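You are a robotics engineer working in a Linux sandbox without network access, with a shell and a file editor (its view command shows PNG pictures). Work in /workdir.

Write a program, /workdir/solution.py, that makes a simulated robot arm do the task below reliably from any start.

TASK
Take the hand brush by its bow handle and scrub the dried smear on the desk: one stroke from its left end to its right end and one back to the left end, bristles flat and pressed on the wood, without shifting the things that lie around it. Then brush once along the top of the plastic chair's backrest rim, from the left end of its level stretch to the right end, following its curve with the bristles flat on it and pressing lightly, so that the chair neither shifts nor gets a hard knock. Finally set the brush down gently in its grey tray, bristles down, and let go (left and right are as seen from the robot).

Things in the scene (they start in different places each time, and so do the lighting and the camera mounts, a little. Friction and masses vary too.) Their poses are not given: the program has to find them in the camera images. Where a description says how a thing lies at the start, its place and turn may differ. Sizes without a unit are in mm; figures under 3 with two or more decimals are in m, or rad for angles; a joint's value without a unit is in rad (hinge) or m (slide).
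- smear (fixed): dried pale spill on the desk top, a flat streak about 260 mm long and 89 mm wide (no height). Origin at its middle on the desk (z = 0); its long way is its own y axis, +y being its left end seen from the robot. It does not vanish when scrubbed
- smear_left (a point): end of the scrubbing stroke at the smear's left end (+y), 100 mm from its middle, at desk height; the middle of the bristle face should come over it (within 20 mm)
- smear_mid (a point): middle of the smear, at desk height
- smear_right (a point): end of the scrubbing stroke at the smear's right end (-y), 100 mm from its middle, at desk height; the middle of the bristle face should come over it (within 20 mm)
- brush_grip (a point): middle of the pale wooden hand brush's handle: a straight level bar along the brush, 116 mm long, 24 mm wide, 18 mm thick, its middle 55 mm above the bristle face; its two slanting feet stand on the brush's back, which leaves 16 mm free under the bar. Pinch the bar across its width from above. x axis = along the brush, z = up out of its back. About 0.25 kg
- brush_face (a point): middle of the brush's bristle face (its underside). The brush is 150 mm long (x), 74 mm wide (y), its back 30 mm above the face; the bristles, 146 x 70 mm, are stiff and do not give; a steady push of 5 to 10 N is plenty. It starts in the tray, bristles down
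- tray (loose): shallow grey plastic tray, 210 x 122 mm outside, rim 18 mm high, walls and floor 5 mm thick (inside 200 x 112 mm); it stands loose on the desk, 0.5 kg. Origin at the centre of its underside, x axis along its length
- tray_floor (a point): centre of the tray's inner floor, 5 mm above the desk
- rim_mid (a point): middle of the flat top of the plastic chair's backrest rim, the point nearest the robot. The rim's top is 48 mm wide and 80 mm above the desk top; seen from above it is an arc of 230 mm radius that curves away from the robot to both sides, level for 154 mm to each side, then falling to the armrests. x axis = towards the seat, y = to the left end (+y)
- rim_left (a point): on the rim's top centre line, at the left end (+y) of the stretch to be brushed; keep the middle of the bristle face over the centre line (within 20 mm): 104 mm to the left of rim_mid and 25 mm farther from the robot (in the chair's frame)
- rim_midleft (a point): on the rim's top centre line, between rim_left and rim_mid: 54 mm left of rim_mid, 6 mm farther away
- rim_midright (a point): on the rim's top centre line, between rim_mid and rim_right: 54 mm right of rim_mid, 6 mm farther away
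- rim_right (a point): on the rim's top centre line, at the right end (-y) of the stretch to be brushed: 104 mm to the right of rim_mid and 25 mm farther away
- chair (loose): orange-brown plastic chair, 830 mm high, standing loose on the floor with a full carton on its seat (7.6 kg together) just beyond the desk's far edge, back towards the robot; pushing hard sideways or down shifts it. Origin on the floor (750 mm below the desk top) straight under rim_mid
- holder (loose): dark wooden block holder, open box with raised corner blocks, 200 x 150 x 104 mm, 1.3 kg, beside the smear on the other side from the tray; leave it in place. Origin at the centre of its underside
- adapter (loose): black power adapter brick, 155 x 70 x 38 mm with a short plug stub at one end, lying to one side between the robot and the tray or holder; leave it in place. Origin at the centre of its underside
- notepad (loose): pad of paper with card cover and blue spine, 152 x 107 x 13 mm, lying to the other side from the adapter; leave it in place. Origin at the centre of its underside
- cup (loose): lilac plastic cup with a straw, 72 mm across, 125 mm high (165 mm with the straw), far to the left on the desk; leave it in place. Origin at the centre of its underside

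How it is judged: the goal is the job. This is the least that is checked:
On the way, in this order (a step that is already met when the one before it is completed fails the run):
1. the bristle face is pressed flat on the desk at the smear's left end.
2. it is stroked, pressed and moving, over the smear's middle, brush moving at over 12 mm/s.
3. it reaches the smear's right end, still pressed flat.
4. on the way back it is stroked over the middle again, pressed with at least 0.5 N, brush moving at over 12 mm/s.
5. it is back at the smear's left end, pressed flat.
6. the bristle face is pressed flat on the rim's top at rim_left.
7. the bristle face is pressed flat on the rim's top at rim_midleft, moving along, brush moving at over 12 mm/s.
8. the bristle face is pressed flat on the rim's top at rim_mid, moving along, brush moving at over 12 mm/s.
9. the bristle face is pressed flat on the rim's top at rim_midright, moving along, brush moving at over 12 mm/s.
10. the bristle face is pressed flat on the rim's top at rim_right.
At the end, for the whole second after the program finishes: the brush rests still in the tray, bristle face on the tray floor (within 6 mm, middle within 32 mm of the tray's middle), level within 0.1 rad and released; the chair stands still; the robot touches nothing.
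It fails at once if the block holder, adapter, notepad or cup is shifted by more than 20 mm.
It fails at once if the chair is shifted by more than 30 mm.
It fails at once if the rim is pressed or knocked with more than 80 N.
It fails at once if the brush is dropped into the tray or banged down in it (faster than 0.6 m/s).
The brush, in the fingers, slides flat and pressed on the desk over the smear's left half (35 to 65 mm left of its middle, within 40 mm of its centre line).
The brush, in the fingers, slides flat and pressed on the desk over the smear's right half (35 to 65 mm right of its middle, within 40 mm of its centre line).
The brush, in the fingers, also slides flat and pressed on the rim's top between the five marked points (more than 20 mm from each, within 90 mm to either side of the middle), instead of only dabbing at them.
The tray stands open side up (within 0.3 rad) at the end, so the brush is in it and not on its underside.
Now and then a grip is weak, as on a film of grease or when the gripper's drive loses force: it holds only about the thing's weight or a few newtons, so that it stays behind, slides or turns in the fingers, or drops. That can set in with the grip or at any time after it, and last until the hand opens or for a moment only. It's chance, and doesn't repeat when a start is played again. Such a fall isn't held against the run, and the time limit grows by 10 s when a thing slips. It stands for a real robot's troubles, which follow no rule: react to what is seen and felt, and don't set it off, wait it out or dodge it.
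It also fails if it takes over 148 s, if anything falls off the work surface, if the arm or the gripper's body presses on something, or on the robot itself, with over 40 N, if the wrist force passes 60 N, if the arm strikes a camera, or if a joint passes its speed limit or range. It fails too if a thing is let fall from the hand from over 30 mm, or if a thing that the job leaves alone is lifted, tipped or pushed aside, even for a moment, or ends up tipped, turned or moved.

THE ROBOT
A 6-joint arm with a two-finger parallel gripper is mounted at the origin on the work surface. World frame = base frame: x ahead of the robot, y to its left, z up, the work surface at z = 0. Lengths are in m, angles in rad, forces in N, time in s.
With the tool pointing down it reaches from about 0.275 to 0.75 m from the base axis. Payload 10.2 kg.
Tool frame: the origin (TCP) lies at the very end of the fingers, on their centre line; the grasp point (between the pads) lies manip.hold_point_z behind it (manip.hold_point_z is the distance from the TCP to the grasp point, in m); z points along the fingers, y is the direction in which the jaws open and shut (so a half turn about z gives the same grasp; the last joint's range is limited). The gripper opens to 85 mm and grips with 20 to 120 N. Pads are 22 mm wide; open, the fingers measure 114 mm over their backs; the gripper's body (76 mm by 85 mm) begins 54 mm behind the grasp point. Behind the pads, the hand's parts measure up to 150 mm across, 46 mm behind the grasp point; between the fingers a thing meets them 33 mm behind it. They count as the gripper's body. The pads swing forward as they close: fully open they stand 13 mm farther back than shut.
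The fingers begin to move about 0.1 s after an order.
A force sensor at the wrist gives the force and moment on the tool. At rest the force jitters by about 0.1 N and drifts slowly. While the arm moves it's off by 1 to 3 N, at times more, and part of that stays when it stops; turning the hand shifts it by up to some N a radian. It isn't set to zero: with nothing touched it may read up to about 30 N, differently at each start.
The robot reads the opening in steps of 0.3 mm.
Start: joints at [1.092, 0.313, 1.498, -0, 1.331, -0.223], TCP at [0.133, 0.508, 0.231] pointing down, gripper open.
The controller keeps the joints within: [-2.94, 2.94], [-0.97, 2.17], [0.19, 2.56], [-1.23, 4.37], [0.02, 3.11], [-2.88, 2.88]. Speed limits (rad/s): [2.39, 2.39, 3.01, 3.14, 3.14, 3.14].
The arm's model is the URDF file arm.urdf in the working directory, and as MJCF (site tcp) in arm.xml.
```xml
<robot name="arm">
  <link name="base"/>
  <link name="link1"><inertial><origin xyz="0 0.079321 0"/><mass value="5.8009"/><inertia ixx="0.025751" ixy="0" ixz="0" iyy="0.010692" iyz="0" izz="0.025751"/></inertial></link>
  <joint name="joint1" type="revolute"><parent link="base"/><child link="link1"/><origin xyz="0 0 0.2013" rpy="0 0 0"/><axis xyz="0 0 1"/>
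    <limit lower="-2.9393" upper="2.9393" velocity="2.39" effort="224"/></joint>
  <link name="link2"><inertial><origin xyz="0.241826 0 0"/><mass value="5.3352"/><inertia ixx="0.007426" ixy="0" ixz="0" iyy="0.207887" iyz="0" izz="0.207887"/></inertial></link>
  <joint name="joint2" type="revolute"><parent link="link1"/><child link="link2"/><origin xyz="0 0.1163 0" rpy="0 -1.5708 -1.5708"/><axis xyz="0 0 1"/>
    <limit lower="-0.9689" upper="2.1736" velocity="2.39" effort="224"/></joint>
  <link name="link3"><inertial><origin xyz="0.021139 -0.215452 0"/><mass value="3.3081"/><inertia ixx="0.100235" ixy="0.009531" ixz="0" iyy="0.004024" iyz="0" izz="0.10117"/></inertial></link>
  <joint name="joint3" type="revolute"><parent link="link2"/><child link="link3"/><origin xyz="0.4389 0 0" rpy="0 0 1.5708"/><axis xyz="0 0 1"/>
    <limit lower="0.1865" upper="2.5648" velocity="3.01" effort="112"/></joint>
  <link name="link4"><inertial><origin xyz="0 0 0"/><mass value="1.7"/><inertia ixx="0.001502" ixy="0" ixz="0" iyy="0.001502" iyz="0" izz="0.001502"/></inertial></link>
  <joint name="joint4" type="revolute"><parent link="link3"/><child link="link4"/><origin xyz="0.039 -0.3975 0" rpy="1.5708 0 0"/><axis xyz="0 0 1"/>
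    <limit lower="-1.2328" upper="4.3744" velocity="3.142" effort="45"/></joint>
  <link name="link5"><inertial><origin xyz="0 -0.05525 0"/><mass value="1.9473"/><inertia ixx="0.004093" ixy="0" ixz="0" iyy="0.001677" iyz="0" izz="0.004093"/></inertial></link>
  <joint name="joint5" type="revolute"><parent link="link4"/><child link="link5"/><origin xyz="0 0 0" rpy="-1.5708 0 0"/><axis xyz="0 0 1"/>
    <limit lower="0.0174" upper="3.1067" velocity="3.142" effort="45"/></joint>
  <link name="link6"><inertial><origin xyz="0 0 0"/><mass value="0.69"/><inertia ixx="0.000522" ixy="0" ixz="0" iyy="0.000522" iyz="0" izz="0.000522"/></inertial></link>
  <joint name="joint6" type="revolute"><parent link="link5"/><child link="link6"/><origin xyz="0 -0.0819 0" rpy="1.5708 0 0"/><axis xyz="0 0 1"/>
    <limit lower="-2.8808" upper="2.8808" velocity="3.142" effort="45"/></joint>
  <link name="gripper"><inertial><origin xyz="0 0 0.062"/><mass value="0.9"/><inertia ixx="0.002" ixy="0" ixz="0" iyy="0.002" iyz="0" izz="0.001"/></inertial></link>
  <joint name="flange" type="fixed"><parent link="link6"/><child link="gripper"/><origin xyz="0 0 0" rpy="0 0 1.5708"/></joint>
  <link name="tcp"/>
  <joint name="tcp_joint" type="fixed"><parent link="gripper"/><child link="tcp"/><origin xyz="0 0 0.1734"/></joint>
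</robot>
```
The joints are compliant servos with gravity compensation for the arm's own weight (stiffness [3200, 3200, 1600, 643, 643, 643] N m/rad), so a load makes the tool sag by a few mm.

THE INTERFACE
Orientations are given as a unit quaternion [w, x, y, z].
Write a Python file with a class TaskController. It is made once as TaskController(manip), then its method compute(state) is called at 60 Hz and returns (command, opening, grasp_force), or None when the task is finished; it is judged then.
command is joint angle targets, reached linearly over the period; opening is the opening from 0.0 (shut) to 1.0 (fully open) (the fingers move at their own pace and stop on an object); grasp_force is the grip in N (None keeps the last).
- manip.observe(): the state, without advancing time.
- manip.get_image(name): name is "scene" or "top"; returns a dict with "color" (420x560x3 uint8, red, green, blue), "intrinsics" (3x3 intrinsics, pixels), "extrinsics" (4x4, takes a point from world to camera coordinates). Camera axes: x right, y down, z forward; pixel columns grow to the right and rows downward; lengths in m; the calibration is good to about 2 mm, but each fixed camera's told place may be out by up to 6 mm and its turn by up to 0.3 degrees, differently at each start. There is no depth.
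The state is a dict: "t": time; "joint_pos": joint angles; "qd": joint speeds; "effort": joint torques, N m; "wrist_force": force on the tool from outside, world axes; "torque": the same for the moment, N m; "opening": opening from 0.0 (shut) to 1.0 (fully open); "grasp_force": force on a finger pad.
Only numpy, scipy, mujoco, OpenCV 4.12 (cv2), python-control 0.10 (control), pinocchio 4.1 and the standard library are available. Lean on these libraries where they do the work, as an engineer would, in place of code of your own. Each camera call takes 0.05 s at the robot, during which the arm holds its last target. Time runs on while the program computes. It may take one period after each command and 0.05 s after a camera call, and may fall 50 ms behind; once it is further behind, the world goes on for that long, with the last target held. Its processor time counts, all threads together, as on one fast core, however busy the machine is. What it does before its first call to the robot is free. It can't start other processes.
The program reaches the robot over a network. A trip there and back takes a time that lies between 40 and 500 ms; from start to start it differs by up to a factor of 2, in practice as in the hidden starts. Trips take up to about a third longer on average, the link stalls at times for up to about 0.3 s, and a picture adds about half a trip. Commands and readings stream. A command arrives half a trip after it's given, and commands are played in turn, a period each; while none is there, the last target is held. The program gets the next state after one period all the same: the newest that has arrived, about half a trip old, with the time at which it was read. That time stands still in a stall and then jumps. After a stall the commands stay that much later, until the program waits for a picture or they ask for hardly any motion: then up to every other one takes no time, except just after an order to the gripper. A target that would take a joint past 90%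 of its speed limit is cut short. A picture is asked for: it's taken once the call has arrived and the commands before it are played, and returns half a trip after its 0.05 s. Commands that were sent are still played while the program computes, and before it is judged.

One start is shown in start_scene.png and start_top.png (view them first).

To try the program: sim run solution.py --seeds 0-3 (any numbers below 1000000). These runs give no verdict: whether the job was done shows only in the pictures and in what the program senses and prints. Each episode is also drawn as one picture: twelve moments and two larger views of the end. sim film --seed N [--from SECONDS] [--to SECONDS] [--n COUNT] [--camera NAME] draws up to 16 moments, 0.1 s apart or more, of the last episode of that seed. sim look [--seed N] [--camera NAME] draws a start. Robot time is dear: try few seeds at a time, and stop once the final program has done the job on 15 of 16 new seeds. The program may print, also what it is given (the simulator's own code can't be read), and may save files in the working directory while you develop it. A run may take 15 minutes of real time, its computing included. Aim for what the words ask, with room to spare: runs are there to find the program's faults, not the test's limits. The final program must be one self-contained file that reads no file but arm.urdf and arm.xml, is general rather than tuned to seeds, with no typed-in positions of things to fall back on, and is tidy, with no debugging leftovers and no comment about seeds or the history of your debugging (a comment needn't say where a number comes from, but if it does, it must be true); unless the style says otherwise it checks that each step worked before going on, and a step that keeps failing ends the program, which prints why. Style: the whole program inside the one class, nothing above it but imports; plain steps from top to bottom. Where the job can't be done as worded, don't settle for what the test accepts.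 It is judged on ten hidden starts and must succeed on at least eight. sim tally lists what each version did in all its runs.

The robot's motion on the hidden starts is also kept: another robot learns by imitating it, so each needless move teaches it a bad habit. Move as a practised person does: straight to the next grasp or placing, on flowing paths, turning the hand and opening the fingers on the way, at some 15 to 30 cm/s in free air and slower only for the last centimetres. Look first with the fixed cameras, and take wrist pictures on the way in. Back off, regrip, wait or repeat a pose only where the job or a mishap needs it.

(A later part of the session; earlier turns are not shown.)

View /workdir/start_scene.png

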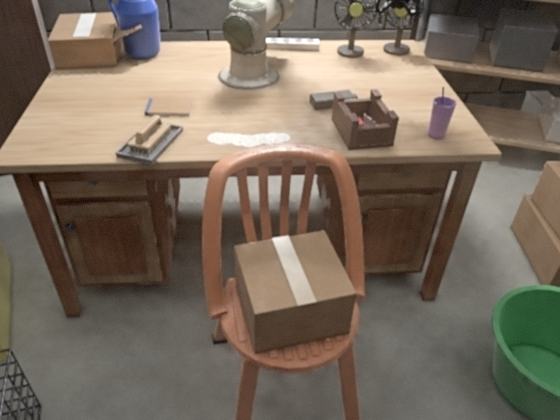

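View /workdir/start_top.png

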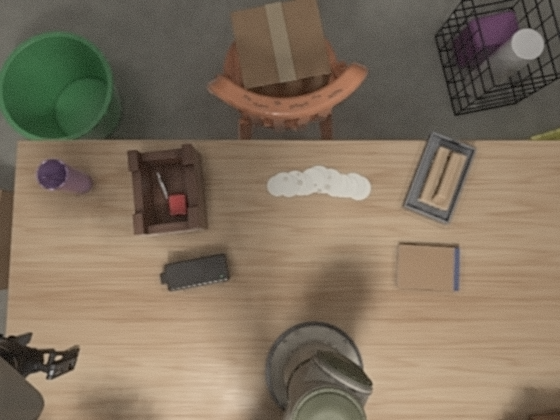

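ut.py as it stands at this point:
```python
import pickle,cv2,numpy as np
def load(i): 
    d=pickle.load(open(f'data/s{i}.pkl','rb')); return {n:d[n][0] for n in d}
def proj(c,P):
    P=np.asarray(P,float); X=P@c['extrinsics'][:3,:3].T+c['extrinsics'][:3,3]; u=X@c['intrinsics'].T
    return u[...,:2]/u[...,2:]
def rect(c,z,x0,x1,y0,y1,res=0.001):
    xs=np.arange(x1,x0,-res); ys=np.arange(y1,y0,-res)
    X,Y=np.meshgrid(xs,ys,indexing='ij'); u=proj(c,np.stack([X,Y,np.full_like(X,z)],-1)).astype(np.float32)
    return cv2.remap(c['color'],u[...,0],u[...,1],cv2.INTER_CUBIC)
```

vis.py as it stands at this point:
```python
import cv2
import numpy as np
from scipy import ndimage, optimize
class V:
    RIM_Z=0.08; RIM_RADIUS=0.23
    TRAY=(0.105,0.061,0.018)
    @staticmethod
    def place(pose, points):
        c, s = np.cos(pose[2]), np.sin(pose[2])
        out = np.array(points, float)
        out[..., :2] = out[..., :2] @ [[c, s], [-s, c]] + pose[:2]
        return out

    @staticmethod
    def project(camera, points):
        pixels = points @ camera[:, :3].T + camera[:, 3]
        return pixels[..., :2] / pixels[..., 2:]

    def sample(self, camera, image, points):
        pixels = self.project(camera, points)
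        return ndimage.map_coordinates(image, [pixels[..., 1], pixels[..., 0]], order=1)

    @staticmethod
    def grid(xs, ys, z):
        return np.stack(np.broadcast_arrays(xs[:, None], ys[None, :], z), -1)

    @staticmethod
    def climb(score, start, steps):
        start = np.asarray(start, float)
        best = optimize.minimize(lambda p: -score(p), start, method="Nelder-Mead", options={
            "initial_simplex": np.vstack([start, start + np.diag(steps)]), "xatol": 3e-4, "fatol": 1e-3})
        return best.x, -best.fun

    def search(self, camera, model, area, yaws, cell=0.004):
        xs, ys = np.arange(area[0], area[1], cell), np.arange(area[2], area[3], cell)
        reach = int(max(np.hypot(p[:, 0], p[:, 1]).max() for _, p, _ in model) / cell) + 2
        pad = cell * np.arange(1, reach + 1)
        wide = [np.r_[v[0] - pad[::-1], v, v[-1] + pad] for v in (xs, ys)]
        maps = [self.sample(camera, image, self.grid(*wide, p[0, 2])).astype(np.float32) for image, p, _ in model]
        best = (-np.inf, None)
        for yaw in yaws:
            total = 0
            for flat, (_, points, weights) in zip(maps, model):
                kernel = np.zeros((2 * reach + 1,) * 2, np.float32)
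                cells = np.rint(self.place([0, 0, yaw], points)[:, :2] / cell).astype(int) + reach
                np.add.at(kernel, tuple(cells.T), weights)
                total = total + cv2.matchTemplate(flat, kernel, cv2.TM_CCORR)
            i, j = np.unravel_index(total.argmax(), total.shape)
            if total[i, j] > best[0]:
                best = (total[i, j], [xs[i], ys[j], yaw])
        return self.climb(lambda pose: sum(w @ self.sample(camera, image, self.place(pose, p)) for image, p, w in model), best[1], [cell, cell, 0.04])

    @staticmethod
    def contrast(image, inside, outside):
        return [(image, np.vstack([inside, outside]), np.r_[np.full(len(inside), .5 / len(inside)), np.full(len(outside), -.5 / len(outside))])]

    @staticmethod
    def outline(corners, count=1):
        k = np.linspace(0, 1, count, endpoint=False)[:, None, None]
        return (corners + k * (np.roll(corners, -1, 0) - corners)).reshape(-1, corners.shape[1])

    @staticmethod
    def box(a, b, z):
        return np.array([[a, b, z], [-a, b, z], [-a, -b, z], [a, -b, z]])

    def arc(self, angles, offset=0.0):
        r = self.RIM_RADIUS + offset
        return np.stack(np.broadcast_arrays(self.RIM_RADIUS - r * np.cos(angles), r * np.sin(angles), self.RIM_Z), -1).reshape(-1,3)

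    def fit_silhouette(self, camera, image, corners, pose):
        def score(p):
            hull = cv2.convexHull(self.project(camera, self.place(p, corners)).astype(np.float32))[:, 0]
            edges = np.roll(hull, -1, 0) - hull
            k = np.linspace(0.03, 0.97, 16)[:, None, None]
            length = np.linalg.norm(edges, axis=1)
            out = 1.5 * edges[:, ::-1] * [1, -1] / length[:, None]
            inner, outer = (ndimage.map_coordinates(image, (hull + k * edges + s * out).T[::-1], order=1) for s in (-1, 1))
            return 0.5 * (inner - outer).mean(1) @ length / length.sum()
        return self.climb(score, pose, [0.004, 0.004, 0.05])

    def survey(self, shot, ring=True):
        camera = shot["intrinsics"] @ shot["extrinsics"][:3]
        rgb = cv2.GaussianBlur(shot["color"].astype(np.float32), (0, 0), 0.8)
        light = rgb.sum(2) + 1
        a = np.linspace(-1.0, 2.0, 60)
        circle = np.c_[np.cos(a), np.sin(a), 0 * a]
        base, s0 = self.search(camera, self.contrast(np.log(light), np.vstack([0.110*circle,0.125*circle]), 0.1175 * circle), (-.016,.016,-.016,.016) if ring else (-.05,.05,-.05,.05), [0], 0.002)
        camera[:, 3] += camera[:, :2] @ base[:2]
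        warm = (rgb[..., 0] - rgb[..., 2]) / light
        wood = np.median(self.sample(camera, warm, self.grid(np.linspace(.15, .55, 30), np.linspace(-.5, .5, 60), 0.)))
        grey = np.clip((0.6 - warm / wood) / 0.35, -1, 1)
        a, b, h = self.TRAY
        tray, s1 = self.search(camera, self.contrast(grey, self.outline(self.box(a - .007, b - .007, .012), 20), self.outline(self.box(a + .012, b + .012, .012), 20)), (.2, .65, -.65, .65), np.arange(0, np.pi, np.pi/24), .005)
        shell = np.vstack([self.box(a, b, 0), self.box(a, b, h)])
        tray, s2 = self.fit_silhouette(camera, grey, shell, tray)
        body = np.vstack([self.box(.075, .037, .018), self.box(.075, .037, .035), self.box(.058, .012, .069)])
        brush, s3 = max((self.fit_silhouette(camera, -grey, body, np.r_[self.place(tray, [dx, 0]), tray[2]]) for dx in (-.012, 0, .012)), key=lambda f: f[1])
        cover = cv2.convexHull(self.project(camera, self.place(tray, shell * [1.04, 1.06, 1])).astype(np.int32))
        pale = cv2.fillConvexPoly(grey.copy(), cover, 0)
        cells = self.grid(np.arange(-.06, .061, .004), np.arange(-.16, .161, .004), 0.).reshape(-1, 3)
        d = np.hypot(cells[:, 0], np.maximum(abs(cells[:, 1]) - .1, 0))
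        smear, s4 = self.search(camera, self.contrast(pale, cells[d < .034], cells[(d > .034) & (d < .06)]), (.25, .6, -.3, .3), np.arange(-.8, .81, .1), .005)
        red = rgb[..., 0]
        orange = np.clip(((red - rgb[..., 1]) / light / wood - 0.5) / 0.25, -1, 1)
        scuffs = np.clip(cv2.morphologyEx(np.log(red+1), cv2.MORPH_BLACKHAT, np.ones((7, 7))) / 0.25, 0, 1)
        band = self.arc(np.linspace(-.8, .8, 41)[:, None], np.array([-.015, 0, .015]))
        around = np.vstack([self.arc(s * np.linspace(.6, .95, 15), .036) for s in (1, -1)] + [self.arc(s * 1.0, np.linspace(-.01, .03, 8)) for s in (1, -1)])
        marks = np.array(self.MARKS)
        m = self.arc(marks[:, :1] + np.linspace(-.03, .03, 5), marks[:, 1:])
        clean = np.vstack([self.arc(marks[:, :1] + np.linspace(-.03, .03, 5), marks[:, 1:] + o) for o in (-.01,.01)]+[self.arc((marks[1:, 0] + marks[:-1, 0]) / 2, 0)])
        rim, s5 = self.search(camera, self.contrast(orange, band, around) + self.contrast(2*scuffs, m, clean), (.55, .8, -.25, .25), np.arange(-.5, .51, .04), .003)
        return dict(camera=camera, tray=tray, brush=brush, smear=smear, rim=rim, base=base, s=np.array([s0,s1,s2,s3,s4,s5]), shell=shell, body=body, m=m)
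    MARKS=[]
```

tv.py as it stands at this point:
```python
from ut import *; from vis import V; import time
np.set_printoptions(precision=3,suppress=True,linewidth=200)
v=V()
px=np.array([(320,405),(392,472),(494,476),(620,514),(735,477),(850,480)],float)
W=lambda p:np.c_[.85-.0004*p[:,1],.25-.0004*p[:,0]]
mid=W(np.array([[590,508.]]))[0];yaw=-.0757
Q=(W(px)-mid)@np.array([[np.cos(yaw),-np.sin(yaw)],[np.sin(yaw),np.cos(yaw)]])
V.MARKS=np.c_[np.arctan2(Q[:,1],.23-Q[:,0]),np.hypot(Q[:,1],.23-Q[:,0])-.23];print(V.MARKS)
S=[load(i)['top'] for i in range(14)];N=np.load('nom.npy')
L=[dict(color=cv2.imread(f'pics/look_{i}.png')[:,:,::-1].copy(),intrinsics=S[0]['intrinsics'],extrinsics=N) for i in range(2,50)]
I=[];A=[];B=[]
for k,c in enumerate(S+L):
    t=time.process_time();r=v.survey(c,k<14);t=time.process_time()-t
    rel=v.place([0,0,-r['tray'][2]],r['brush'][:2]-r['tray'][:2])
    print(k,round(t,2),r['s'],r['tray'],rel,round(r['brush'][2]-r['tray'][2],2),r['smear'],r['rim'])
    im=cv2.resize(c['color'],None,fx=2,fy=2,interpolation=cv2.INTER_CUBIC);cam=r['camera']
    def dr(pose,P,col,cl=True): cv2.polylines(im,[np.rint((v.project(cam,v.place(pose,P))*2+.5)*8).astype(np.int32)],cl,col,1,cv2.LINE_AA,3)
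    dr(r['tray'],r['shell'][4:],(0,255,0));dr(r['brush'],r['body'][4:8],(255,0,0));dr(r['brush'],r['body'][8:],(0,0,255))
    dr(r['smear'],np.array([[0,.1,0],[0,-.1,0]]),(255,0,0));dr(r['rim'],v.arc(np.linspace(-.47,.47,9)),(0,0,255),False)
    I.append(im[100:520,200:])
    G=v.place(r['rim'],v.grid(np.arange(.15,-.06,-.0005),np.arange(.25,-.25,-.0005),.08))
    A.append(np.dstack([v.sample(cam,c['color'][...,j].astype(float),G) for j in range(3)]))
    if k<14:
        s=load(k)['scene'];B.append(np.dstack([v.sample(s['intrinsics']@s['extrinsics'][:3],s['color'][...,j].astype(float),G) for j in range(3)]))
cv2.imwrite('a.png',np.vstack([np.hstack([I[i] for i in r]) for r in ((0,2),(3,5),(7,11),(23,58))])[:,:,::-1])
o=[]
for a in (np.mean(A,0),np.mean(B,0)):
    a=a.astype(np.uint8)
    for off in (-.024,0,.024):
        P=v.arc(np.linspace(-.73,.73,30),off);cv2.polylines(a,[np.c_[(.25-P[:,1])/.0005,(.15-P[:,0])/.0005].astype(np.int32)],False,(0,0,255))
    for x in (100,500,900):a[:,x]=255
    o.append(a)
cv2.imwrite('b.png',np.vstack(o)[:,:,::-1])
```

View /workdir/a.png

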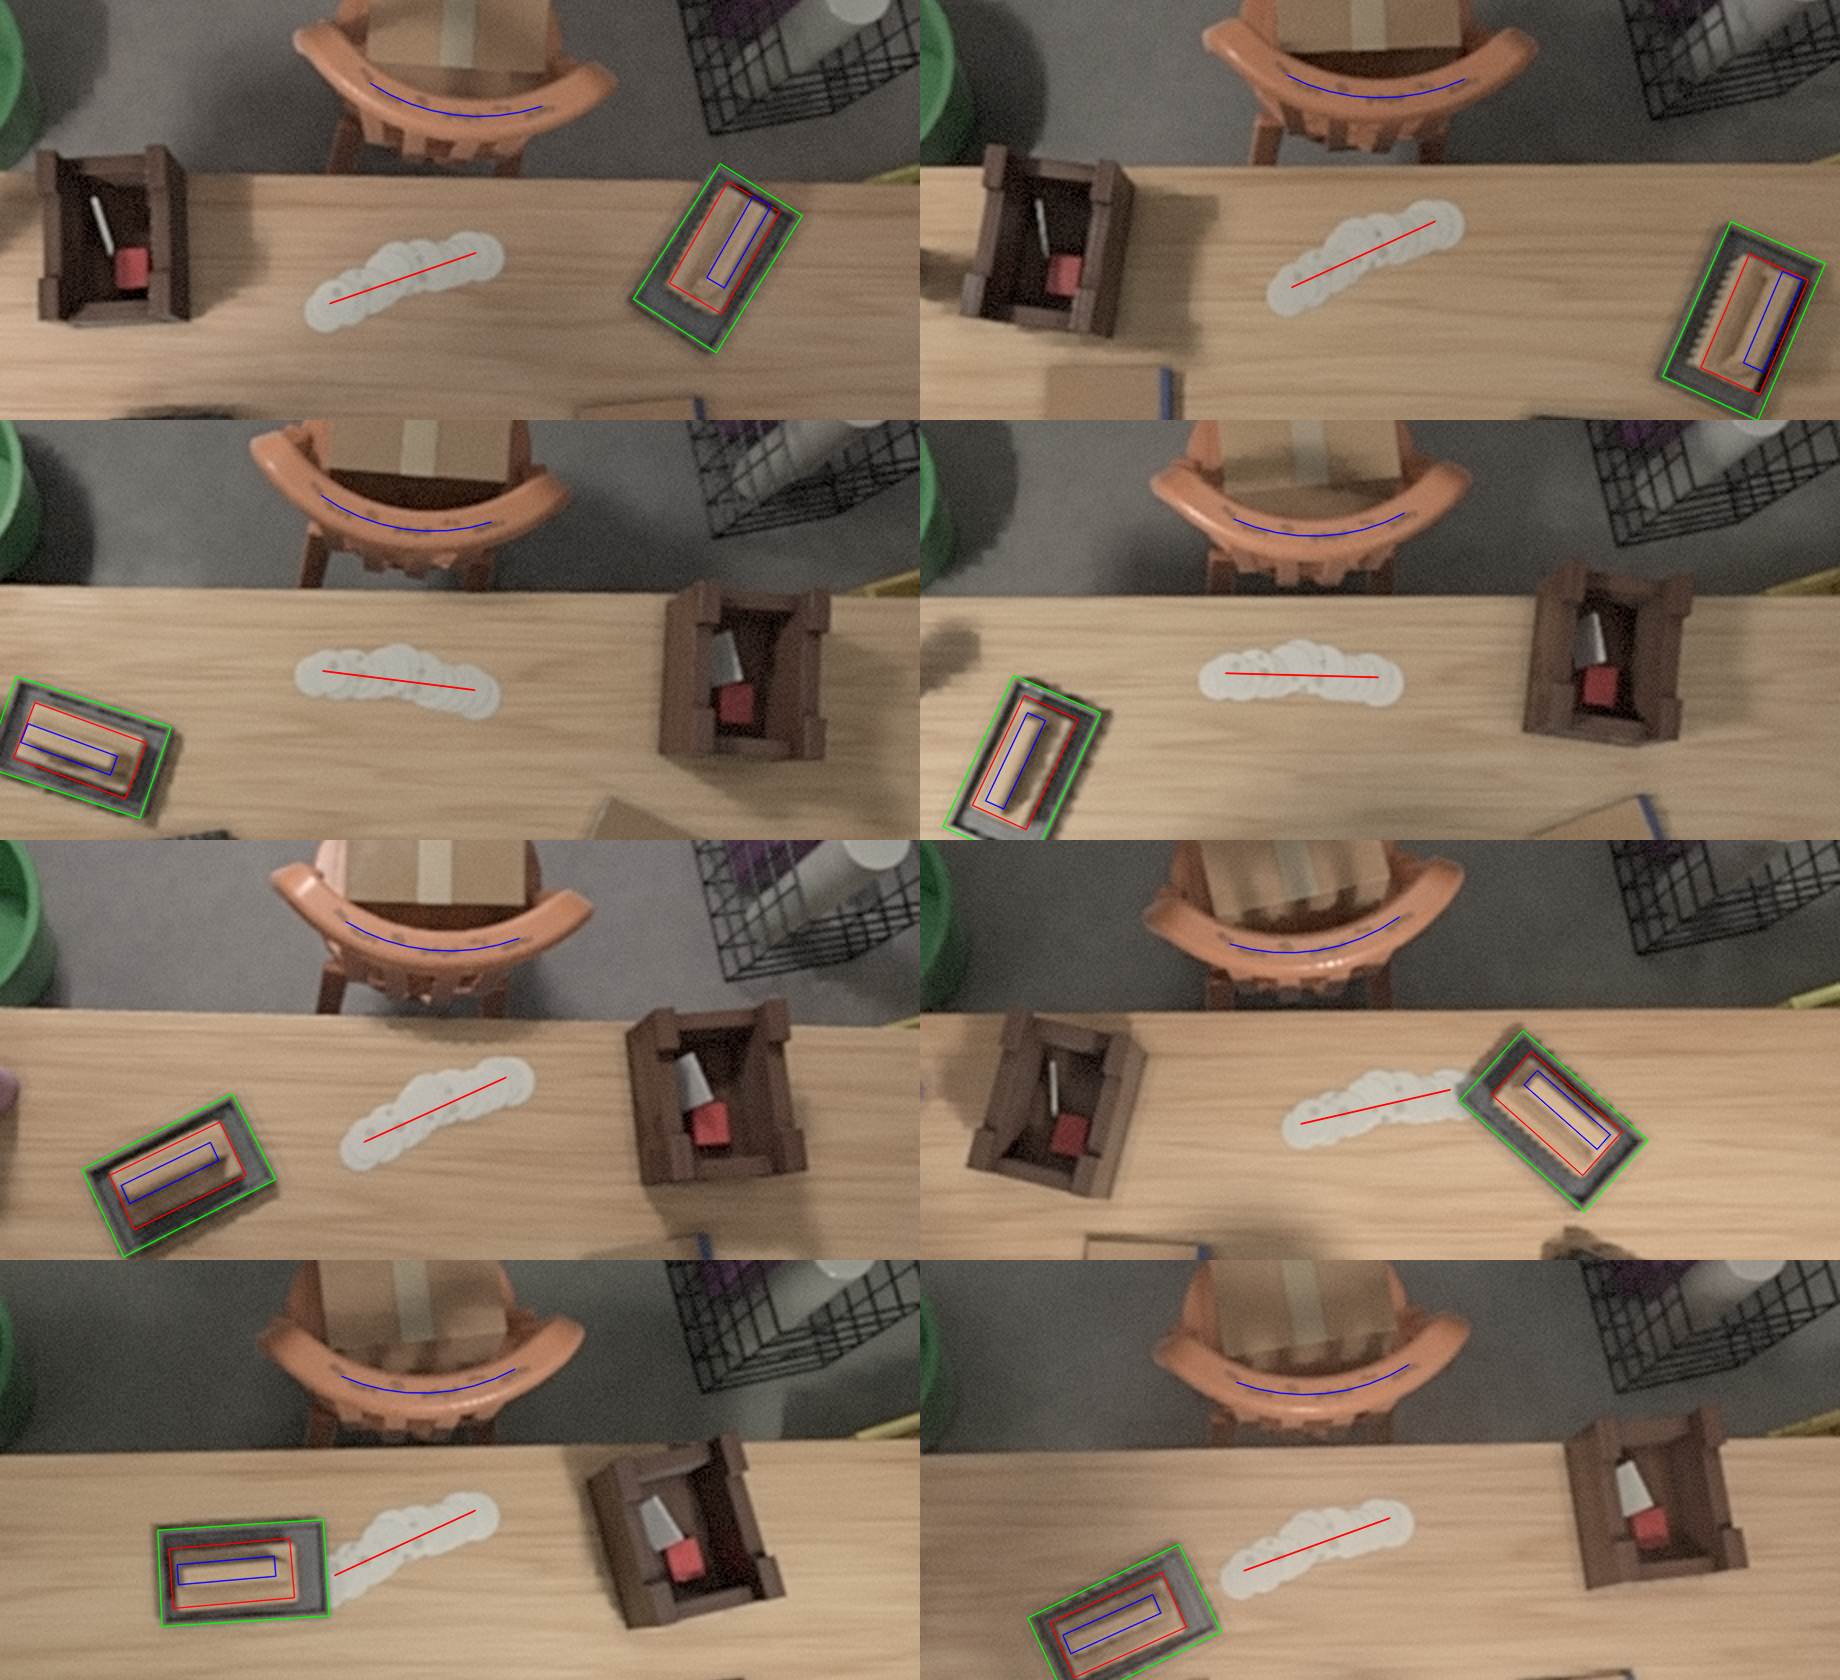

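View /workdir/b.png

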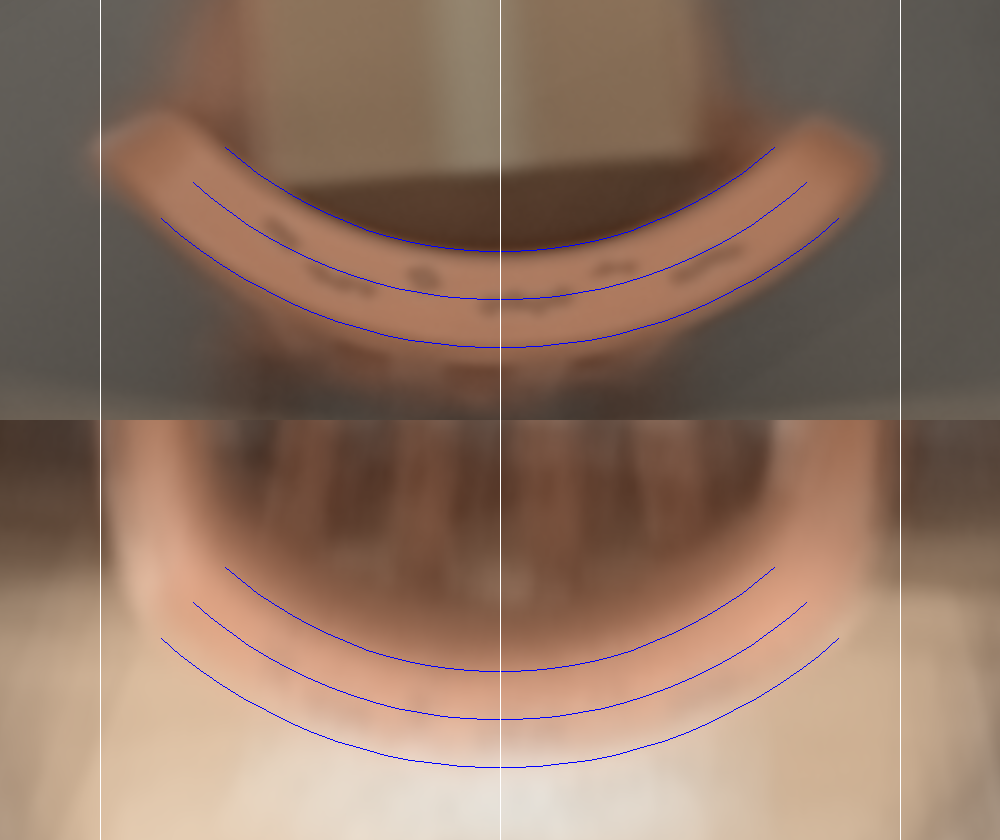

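```bash
cd /workdir; python -c "
from ut import *
I=[]
for k in (38,42,61,47,36,7):
  c=(cv2.imread(f'pics/look_{k-12}.png')[:,:,::-1] if k>13 else load(k)['top']['color'])[20:160,190:430]
  rgb=cv2.GaussianBlur(c.astype(np.float32),(0,0),.8);l=rgb.sum(2);r=rgb[...,0]
  o=(r-rgb[...,1])/l; s=cv2.morphologyEx(np.log(r+1),cv2.MORPH_BLACKHAT,np.ones((7,7)))
  print(k,o[80:90,120].round(2))
  g=lambda a:np.dstack([np.clip(a,0,255).astype(np.uint8)]*3)
  I.append(np.hstack([c,g(o*1000),g(s*1000)]))
cv2.imwrite('a.png',cv2.resize(np.vstack(I),None,fx=2,fy=2)[:,:,::-1])
"
```

View /workdir/a.png

```text
38 [0.13 0.13 0.13 0.13 0.12 0.12 0.13 0.13 0.13 0.13]
42 [0.21 0.25 0.29 0.29 0.29 0.3  0.32 0.31 0.21 0.15]
61 [0.13 0.13 0.13 0.13 0.13 0.13 0.13 0.13 0.12 0.13]
47 [0.13 0.12 0.12 0.13 0.13 0.13 0.13 0.13 0.13 0.13]
36 [0.13 0.13 0.13 0.13 0.13 0.13 0.13 0.14 0.15 0.15]
7 [0.12 0.12 0.12 0.12 0.12 0.12 0.12 0.12 0.12 0.12]
```

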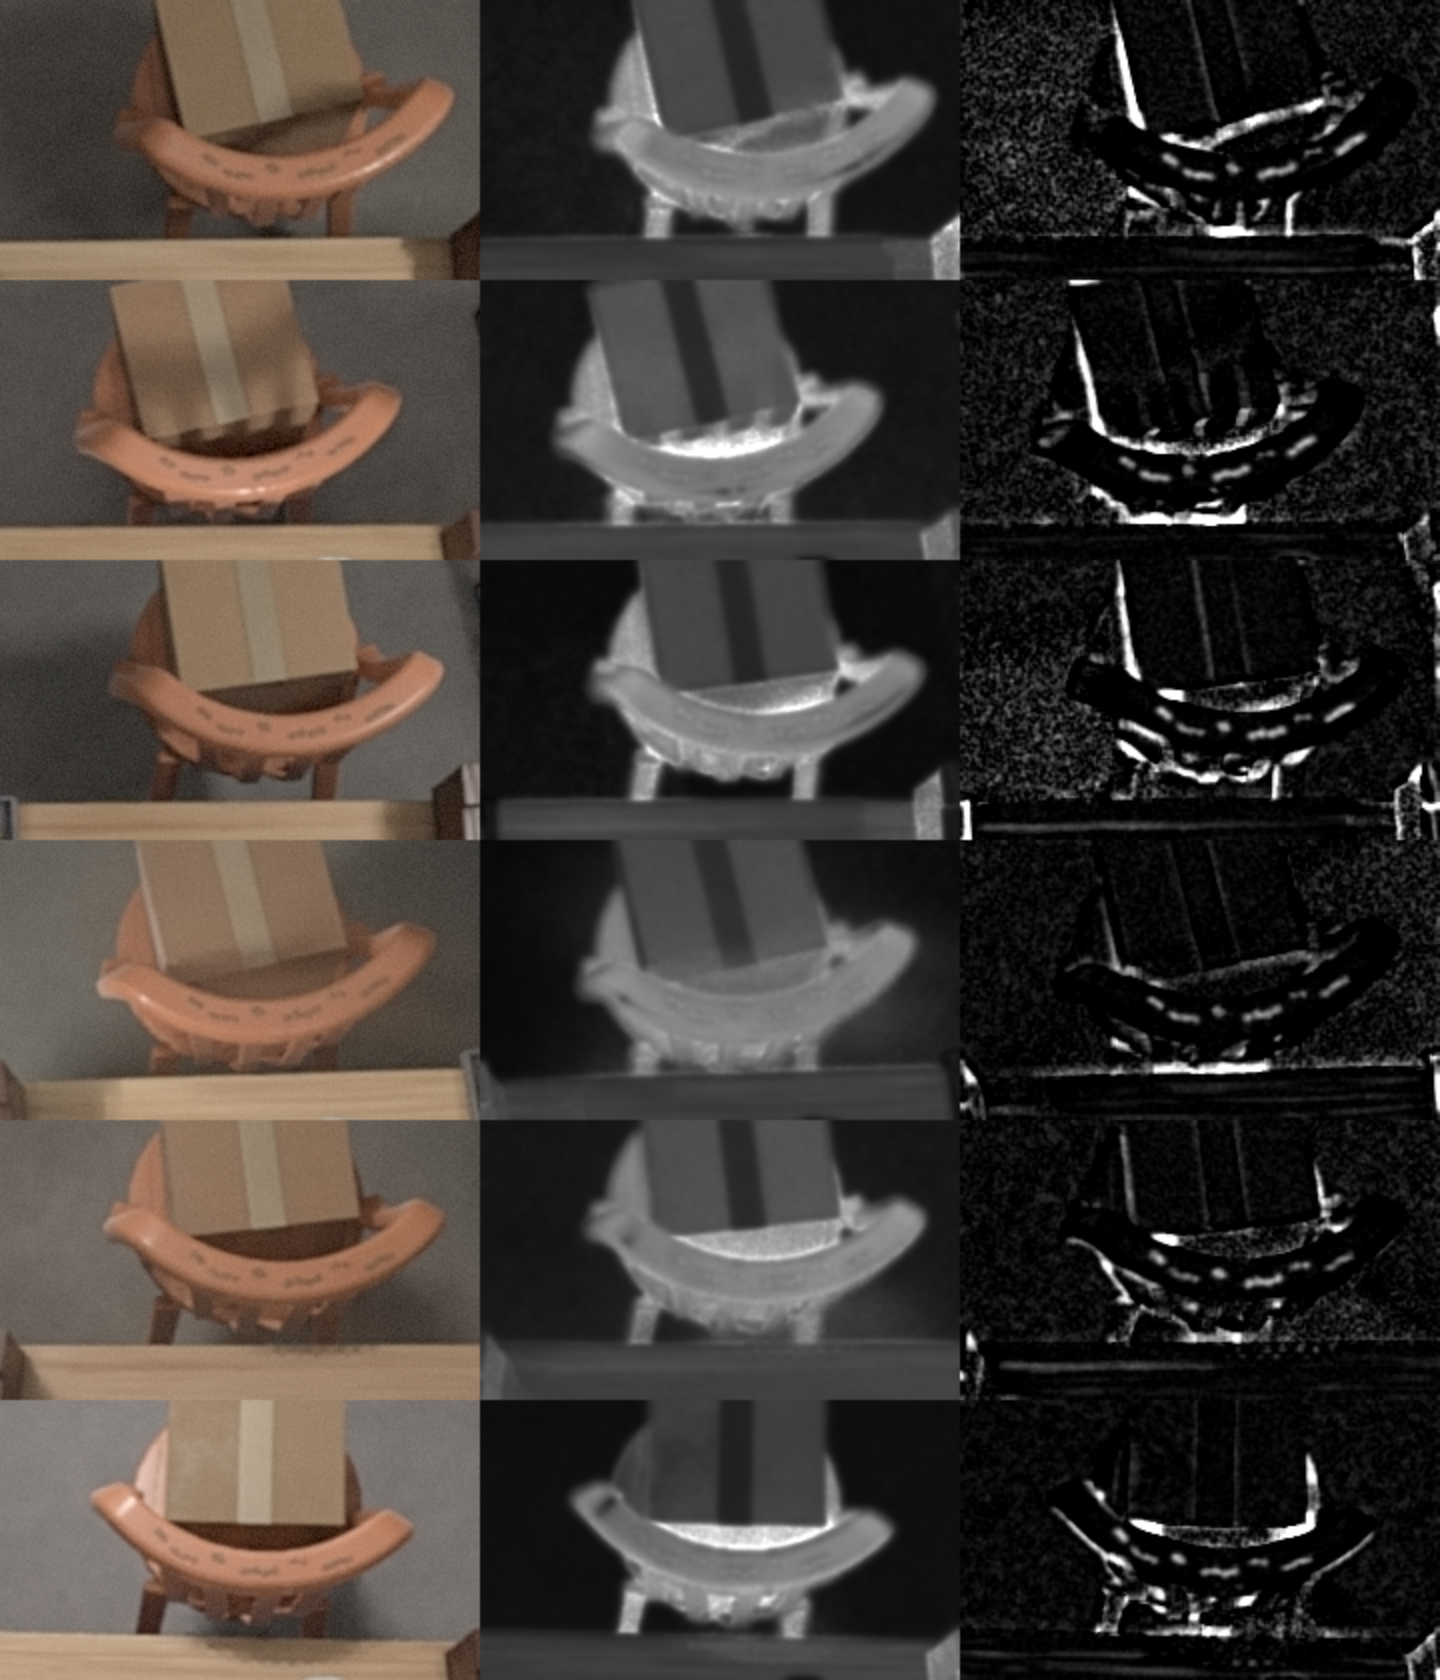

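```bash
cd /workdir; python - <<'E'
s=open('vis.py').read()
a=s.index("        orange = np.clip");b=s.index("        band =")
s=s[:a]+'''        tint = red - rgb[..., 1]
        tint /= np.percentile(self.sample(camera, tint, self.grid(np.linspace(.6, .75, 30), np.linspace(-.2, .2, 60), .08)), 90)
        orange = np.clip((tint - 0.55) / 0.3, -1, 1)
        scuffs = np.clip(cv2.morphologyEx(np.log(red+1), cv2.MORPH_BLACKHAT, np.ones((7, 7))) / 0.15, 0, 1) * (cv2.blur(tint, (7, 7)) > 0.7)
'''+s[b:]
s=s.replace("self.box(.075, .037, .018)","self.box(.074, .036, .011)").replace("np.arange(-.5, .51, .04)","np.arange(-.45, .46, .03)").replace("2*scuffs","scuffs")
open('vis.py','w').write(s)
s=open('tv.py').read()
s=s.replace(";print(V.MARKS)",";V.MARKS[:,0]-=.022;print(V.MARKS)").replace("print(k,round(t,2),r['s'],r['tray'],rel,round(r['brush'][2]-r['tray'][2],2),r['smear'],r['rim'])","print(k,round(t,2),r['s'][[3,5]],rel,r['rim'],end='\\n' if k%2 else ' | ')").replace("((0,2),(3,5),(7,11),(23,58))","((38,2),(42,61),(47,36),(14,30))")
open('tv.py','w').write(s)
E
python tv.py
```

View /workdir/a.png

```text
[[ 0.49  -0.004]
 [ 0.325  0.006]
 [ 0.154 -0.006]
 [-0.074  0.002]
 [-0.283 -0.009]
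 [-0.476  0.005]]
0 0.28 [0.547 1.379] [-0.008 -0.005] [ 0.646 -0.028 -0.157] | 1 0.27 [0.526 1.295] [ 0.008 -0.008] [ 0.638 -0.036  0.063]
2 0.28 [0.413 1.407] [0.005 0.004] [ 0.649 -0.015 -0.056] | 3 0.28 [0.508 1.446] [-0.009  0.002] [ 0.648  0.03  -0.168]
4 0.28 [0.638 1.352] [ 0.002 -0.008] [ 0.65  -0.043  0.046] | 5 0.24 [0.439 1.396] [-0.011  0.005] [0.641 0.024 0.001]
6 0.24 [0.362 1.409] [-0.002 -0.   ] [0.636 0.054 0.026] | 7 0.24 [0.518 1.413] [-0.002  0.004] [ 0.647  0.021 -0.097]
8 0.25 [0.491 1.349] [-0.001 -0.002] [0.647 0.018 0.105] | 9 0.27 [0.452 1.403] [-0.004 -0.007] [ 0.648 -0.027 -0.078]
10 0.27 [0.603 1.367] [-0.005 -0.006] [ 0.648 -0.049 -0.088] | 11 0.27 [0.551 1.385] [ 0.006 -0.004] [0.642 0.047 0.131]
12 0.26 [0.501 1.392] [-0.006  0.009] [ 0.651 -0.03   0.035] | 13 0.24 [0.457 1.426] [-0.011  0.01 ] [ 0.635  0.045 -0.096]
14 0.26 [0.464 1.349] [ 0.009 -0.009] [0.653 0.029 0.12 ] | 15 0.26 [0.382 1.392] [0.008 0.002] [ 0.641  0.012 -0.042]
16 0.25 [0.529 1.392] [0.009 0.012] [0.642 0.011 0.083] | 17 0.27 [0.434 1.408] [ 0.    -0.006] [ 0.631  0.074 -0.092]
18 0.24 [0.466 1.419] [-0.002 -0.001] [ 0.646  0.03  -0.028] | 19 0.24 [0.598 1.41 ] [0.005 0.004] [0.632 0.035 0.078]
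20 0.25 [0.553 1.425] [-0.009 -0.004] [ 0.645 -0.005 -0.172] | 21 0.24 [0.48  1.369] [0.004 0.001] [ 0.629 -0.062 -0.094]
22 0.24 [0.555 1.369] [ 0.002 -0.002] [ 0.633  0.044 -0.127] | 23 0.24 [0.461 1.389] [0.012 0.001] [0.639 0.011 0.015]
24 0.23 [0.564 1.408] [-0.001  0.002] [0.649 0.019 0.061] | 25 0.26 [0.549 1.359] [0.011 0.   ] [0.638 0.037 0.081]
26 0.25 [0.424 1.387] [0.001 0.008] [ 0.657  0.088 -0.117] | 27 0.26 [0.415 1.305] [ 0.002 -0.006] [ 0.646 -0.032  0.1  ]
28 0.25 [0.44  1.416] [-0.008  0.003] [ 0.629  0.059 -0.025] | 29 0.25 [0.373 1.387] [-0.002  0.01 ] [ 0.644  0.066 -0.09 ]
30 0.24 [0.322 1.321] [-0.001 -0.001] [0.657 0.031 0.088] | 31 0.24 [0.5   1.339] [ 0.003 -0.01 ] [0.639 0.007 0.11 ]
32 0.25 [0.53  1.372] [ 0.005 -0.01 ] [0.643 0.038 0.112] | 33 0.24 [0.556 1.357] [-0.006 -0.   ] [ 0.638 -0.022  0.012]
34 0.27 [0.525 1.352] [ 0.002 -0.002] [ 0.64  -0.045 -0.114] | 35 0.25 [0.434 1.39 ] [-0.012  0.003] [0.64  0.026 0.05 ]
36 0.25 [0.344 1.194] [0.    0.008] [ 0.653 -0.046  0.008] | 37 0.26 [0.536 1.407] [ 0.004 -0.004] [ 0.635  0.047 -0.096]
38 0.26 [0.538 1.281] [-0.005  0.   ] [ 0.652 -0.049  0.119] | 39 0.28 [0.4   1.404] [0.009 0.   ] [ 0.63   0.014 -0.11 ]
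40 0.27 [0.598 1.382] [-0.003  0.006] [ 0.648  0.002 -0.064] | 41 0.28 [0.436 1.382] [0.013 0.001] [ 0.642 -0.004 -0.121]
42 0.27 [0.457 1.326] [-0.004  0.005] [ 0.623 -0.012  0.134] | 43 0.27 [0.507 1.378] [-0.004 -0.003] [ 0.64  -0.054 -0.084]
44 0.26 [0.473 1.423] [0.009 0.006] [ 0.648  0.026 -0.179] | 45 0.24 [0.587 1.394] [-0.003 -0.007] [ 0.626  0.014 -0.058]
46 0.25 [0.481 1.421] [-0.008  0.   ] [0.621 0.084 0.09 ] | 47 0.25 [0.374 1.023] [-0.004  0.001] [ 0.635 -0.014  0.108]
48 0.25 [0.448 1.382] [-0.001  0.002] [ 0.638 -0.047 -0.084] | 49 0.26 [0.443 1.209] [0.002 0.001] [ 0.648 -0.03  -0.012]
50 0.27 [0.554 1.369] [ 0.007 -0.005] [0.638 0.034 0.124] | 51 0.24 [0.563 1.317] [-0.003  0.01 ] [0.629 0.082 0.079]
52 0.25 [0.356 1.387] [ 0.001 -0.002] [ 0.648  0.028 -0.059] | 53 0.23 [0.416 1.381] [ 0.01  -0.001] [ 0.654 -0.051 -0.159]
54 0.21 [0.492 1.348] [-0.007  0.005] [ 0.623 -0.056  0.042] | 55 0.24 [0.471 1.408] [0.004 0.009] [ 0.639  0.061 -0.06 ]
56 0.24 [0.423 1.22 ] [-0.006 -0.006] [ 0.634 -0.047  0.046] | 57 0.21 [0.359 1.399] [ 0.007 -0.002] [ 0.65  -0.002  0.026]
58 0.23 [0.381 1.364] [ 0.003 -0.001] [0.622 0.039 0.077] | 59 0.26 [0.506 1.412] [-0.005  0.   ] [0.642 0.045 0.059]
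60 0.26 [0.432 1.382] [ 0.011 -0.005] [ 0.634 -0.01  -0.009] | 61 0.26 [0.454 1.314] [-0.012 -0.   ] [ 0.647 -0.046  0.046]
```

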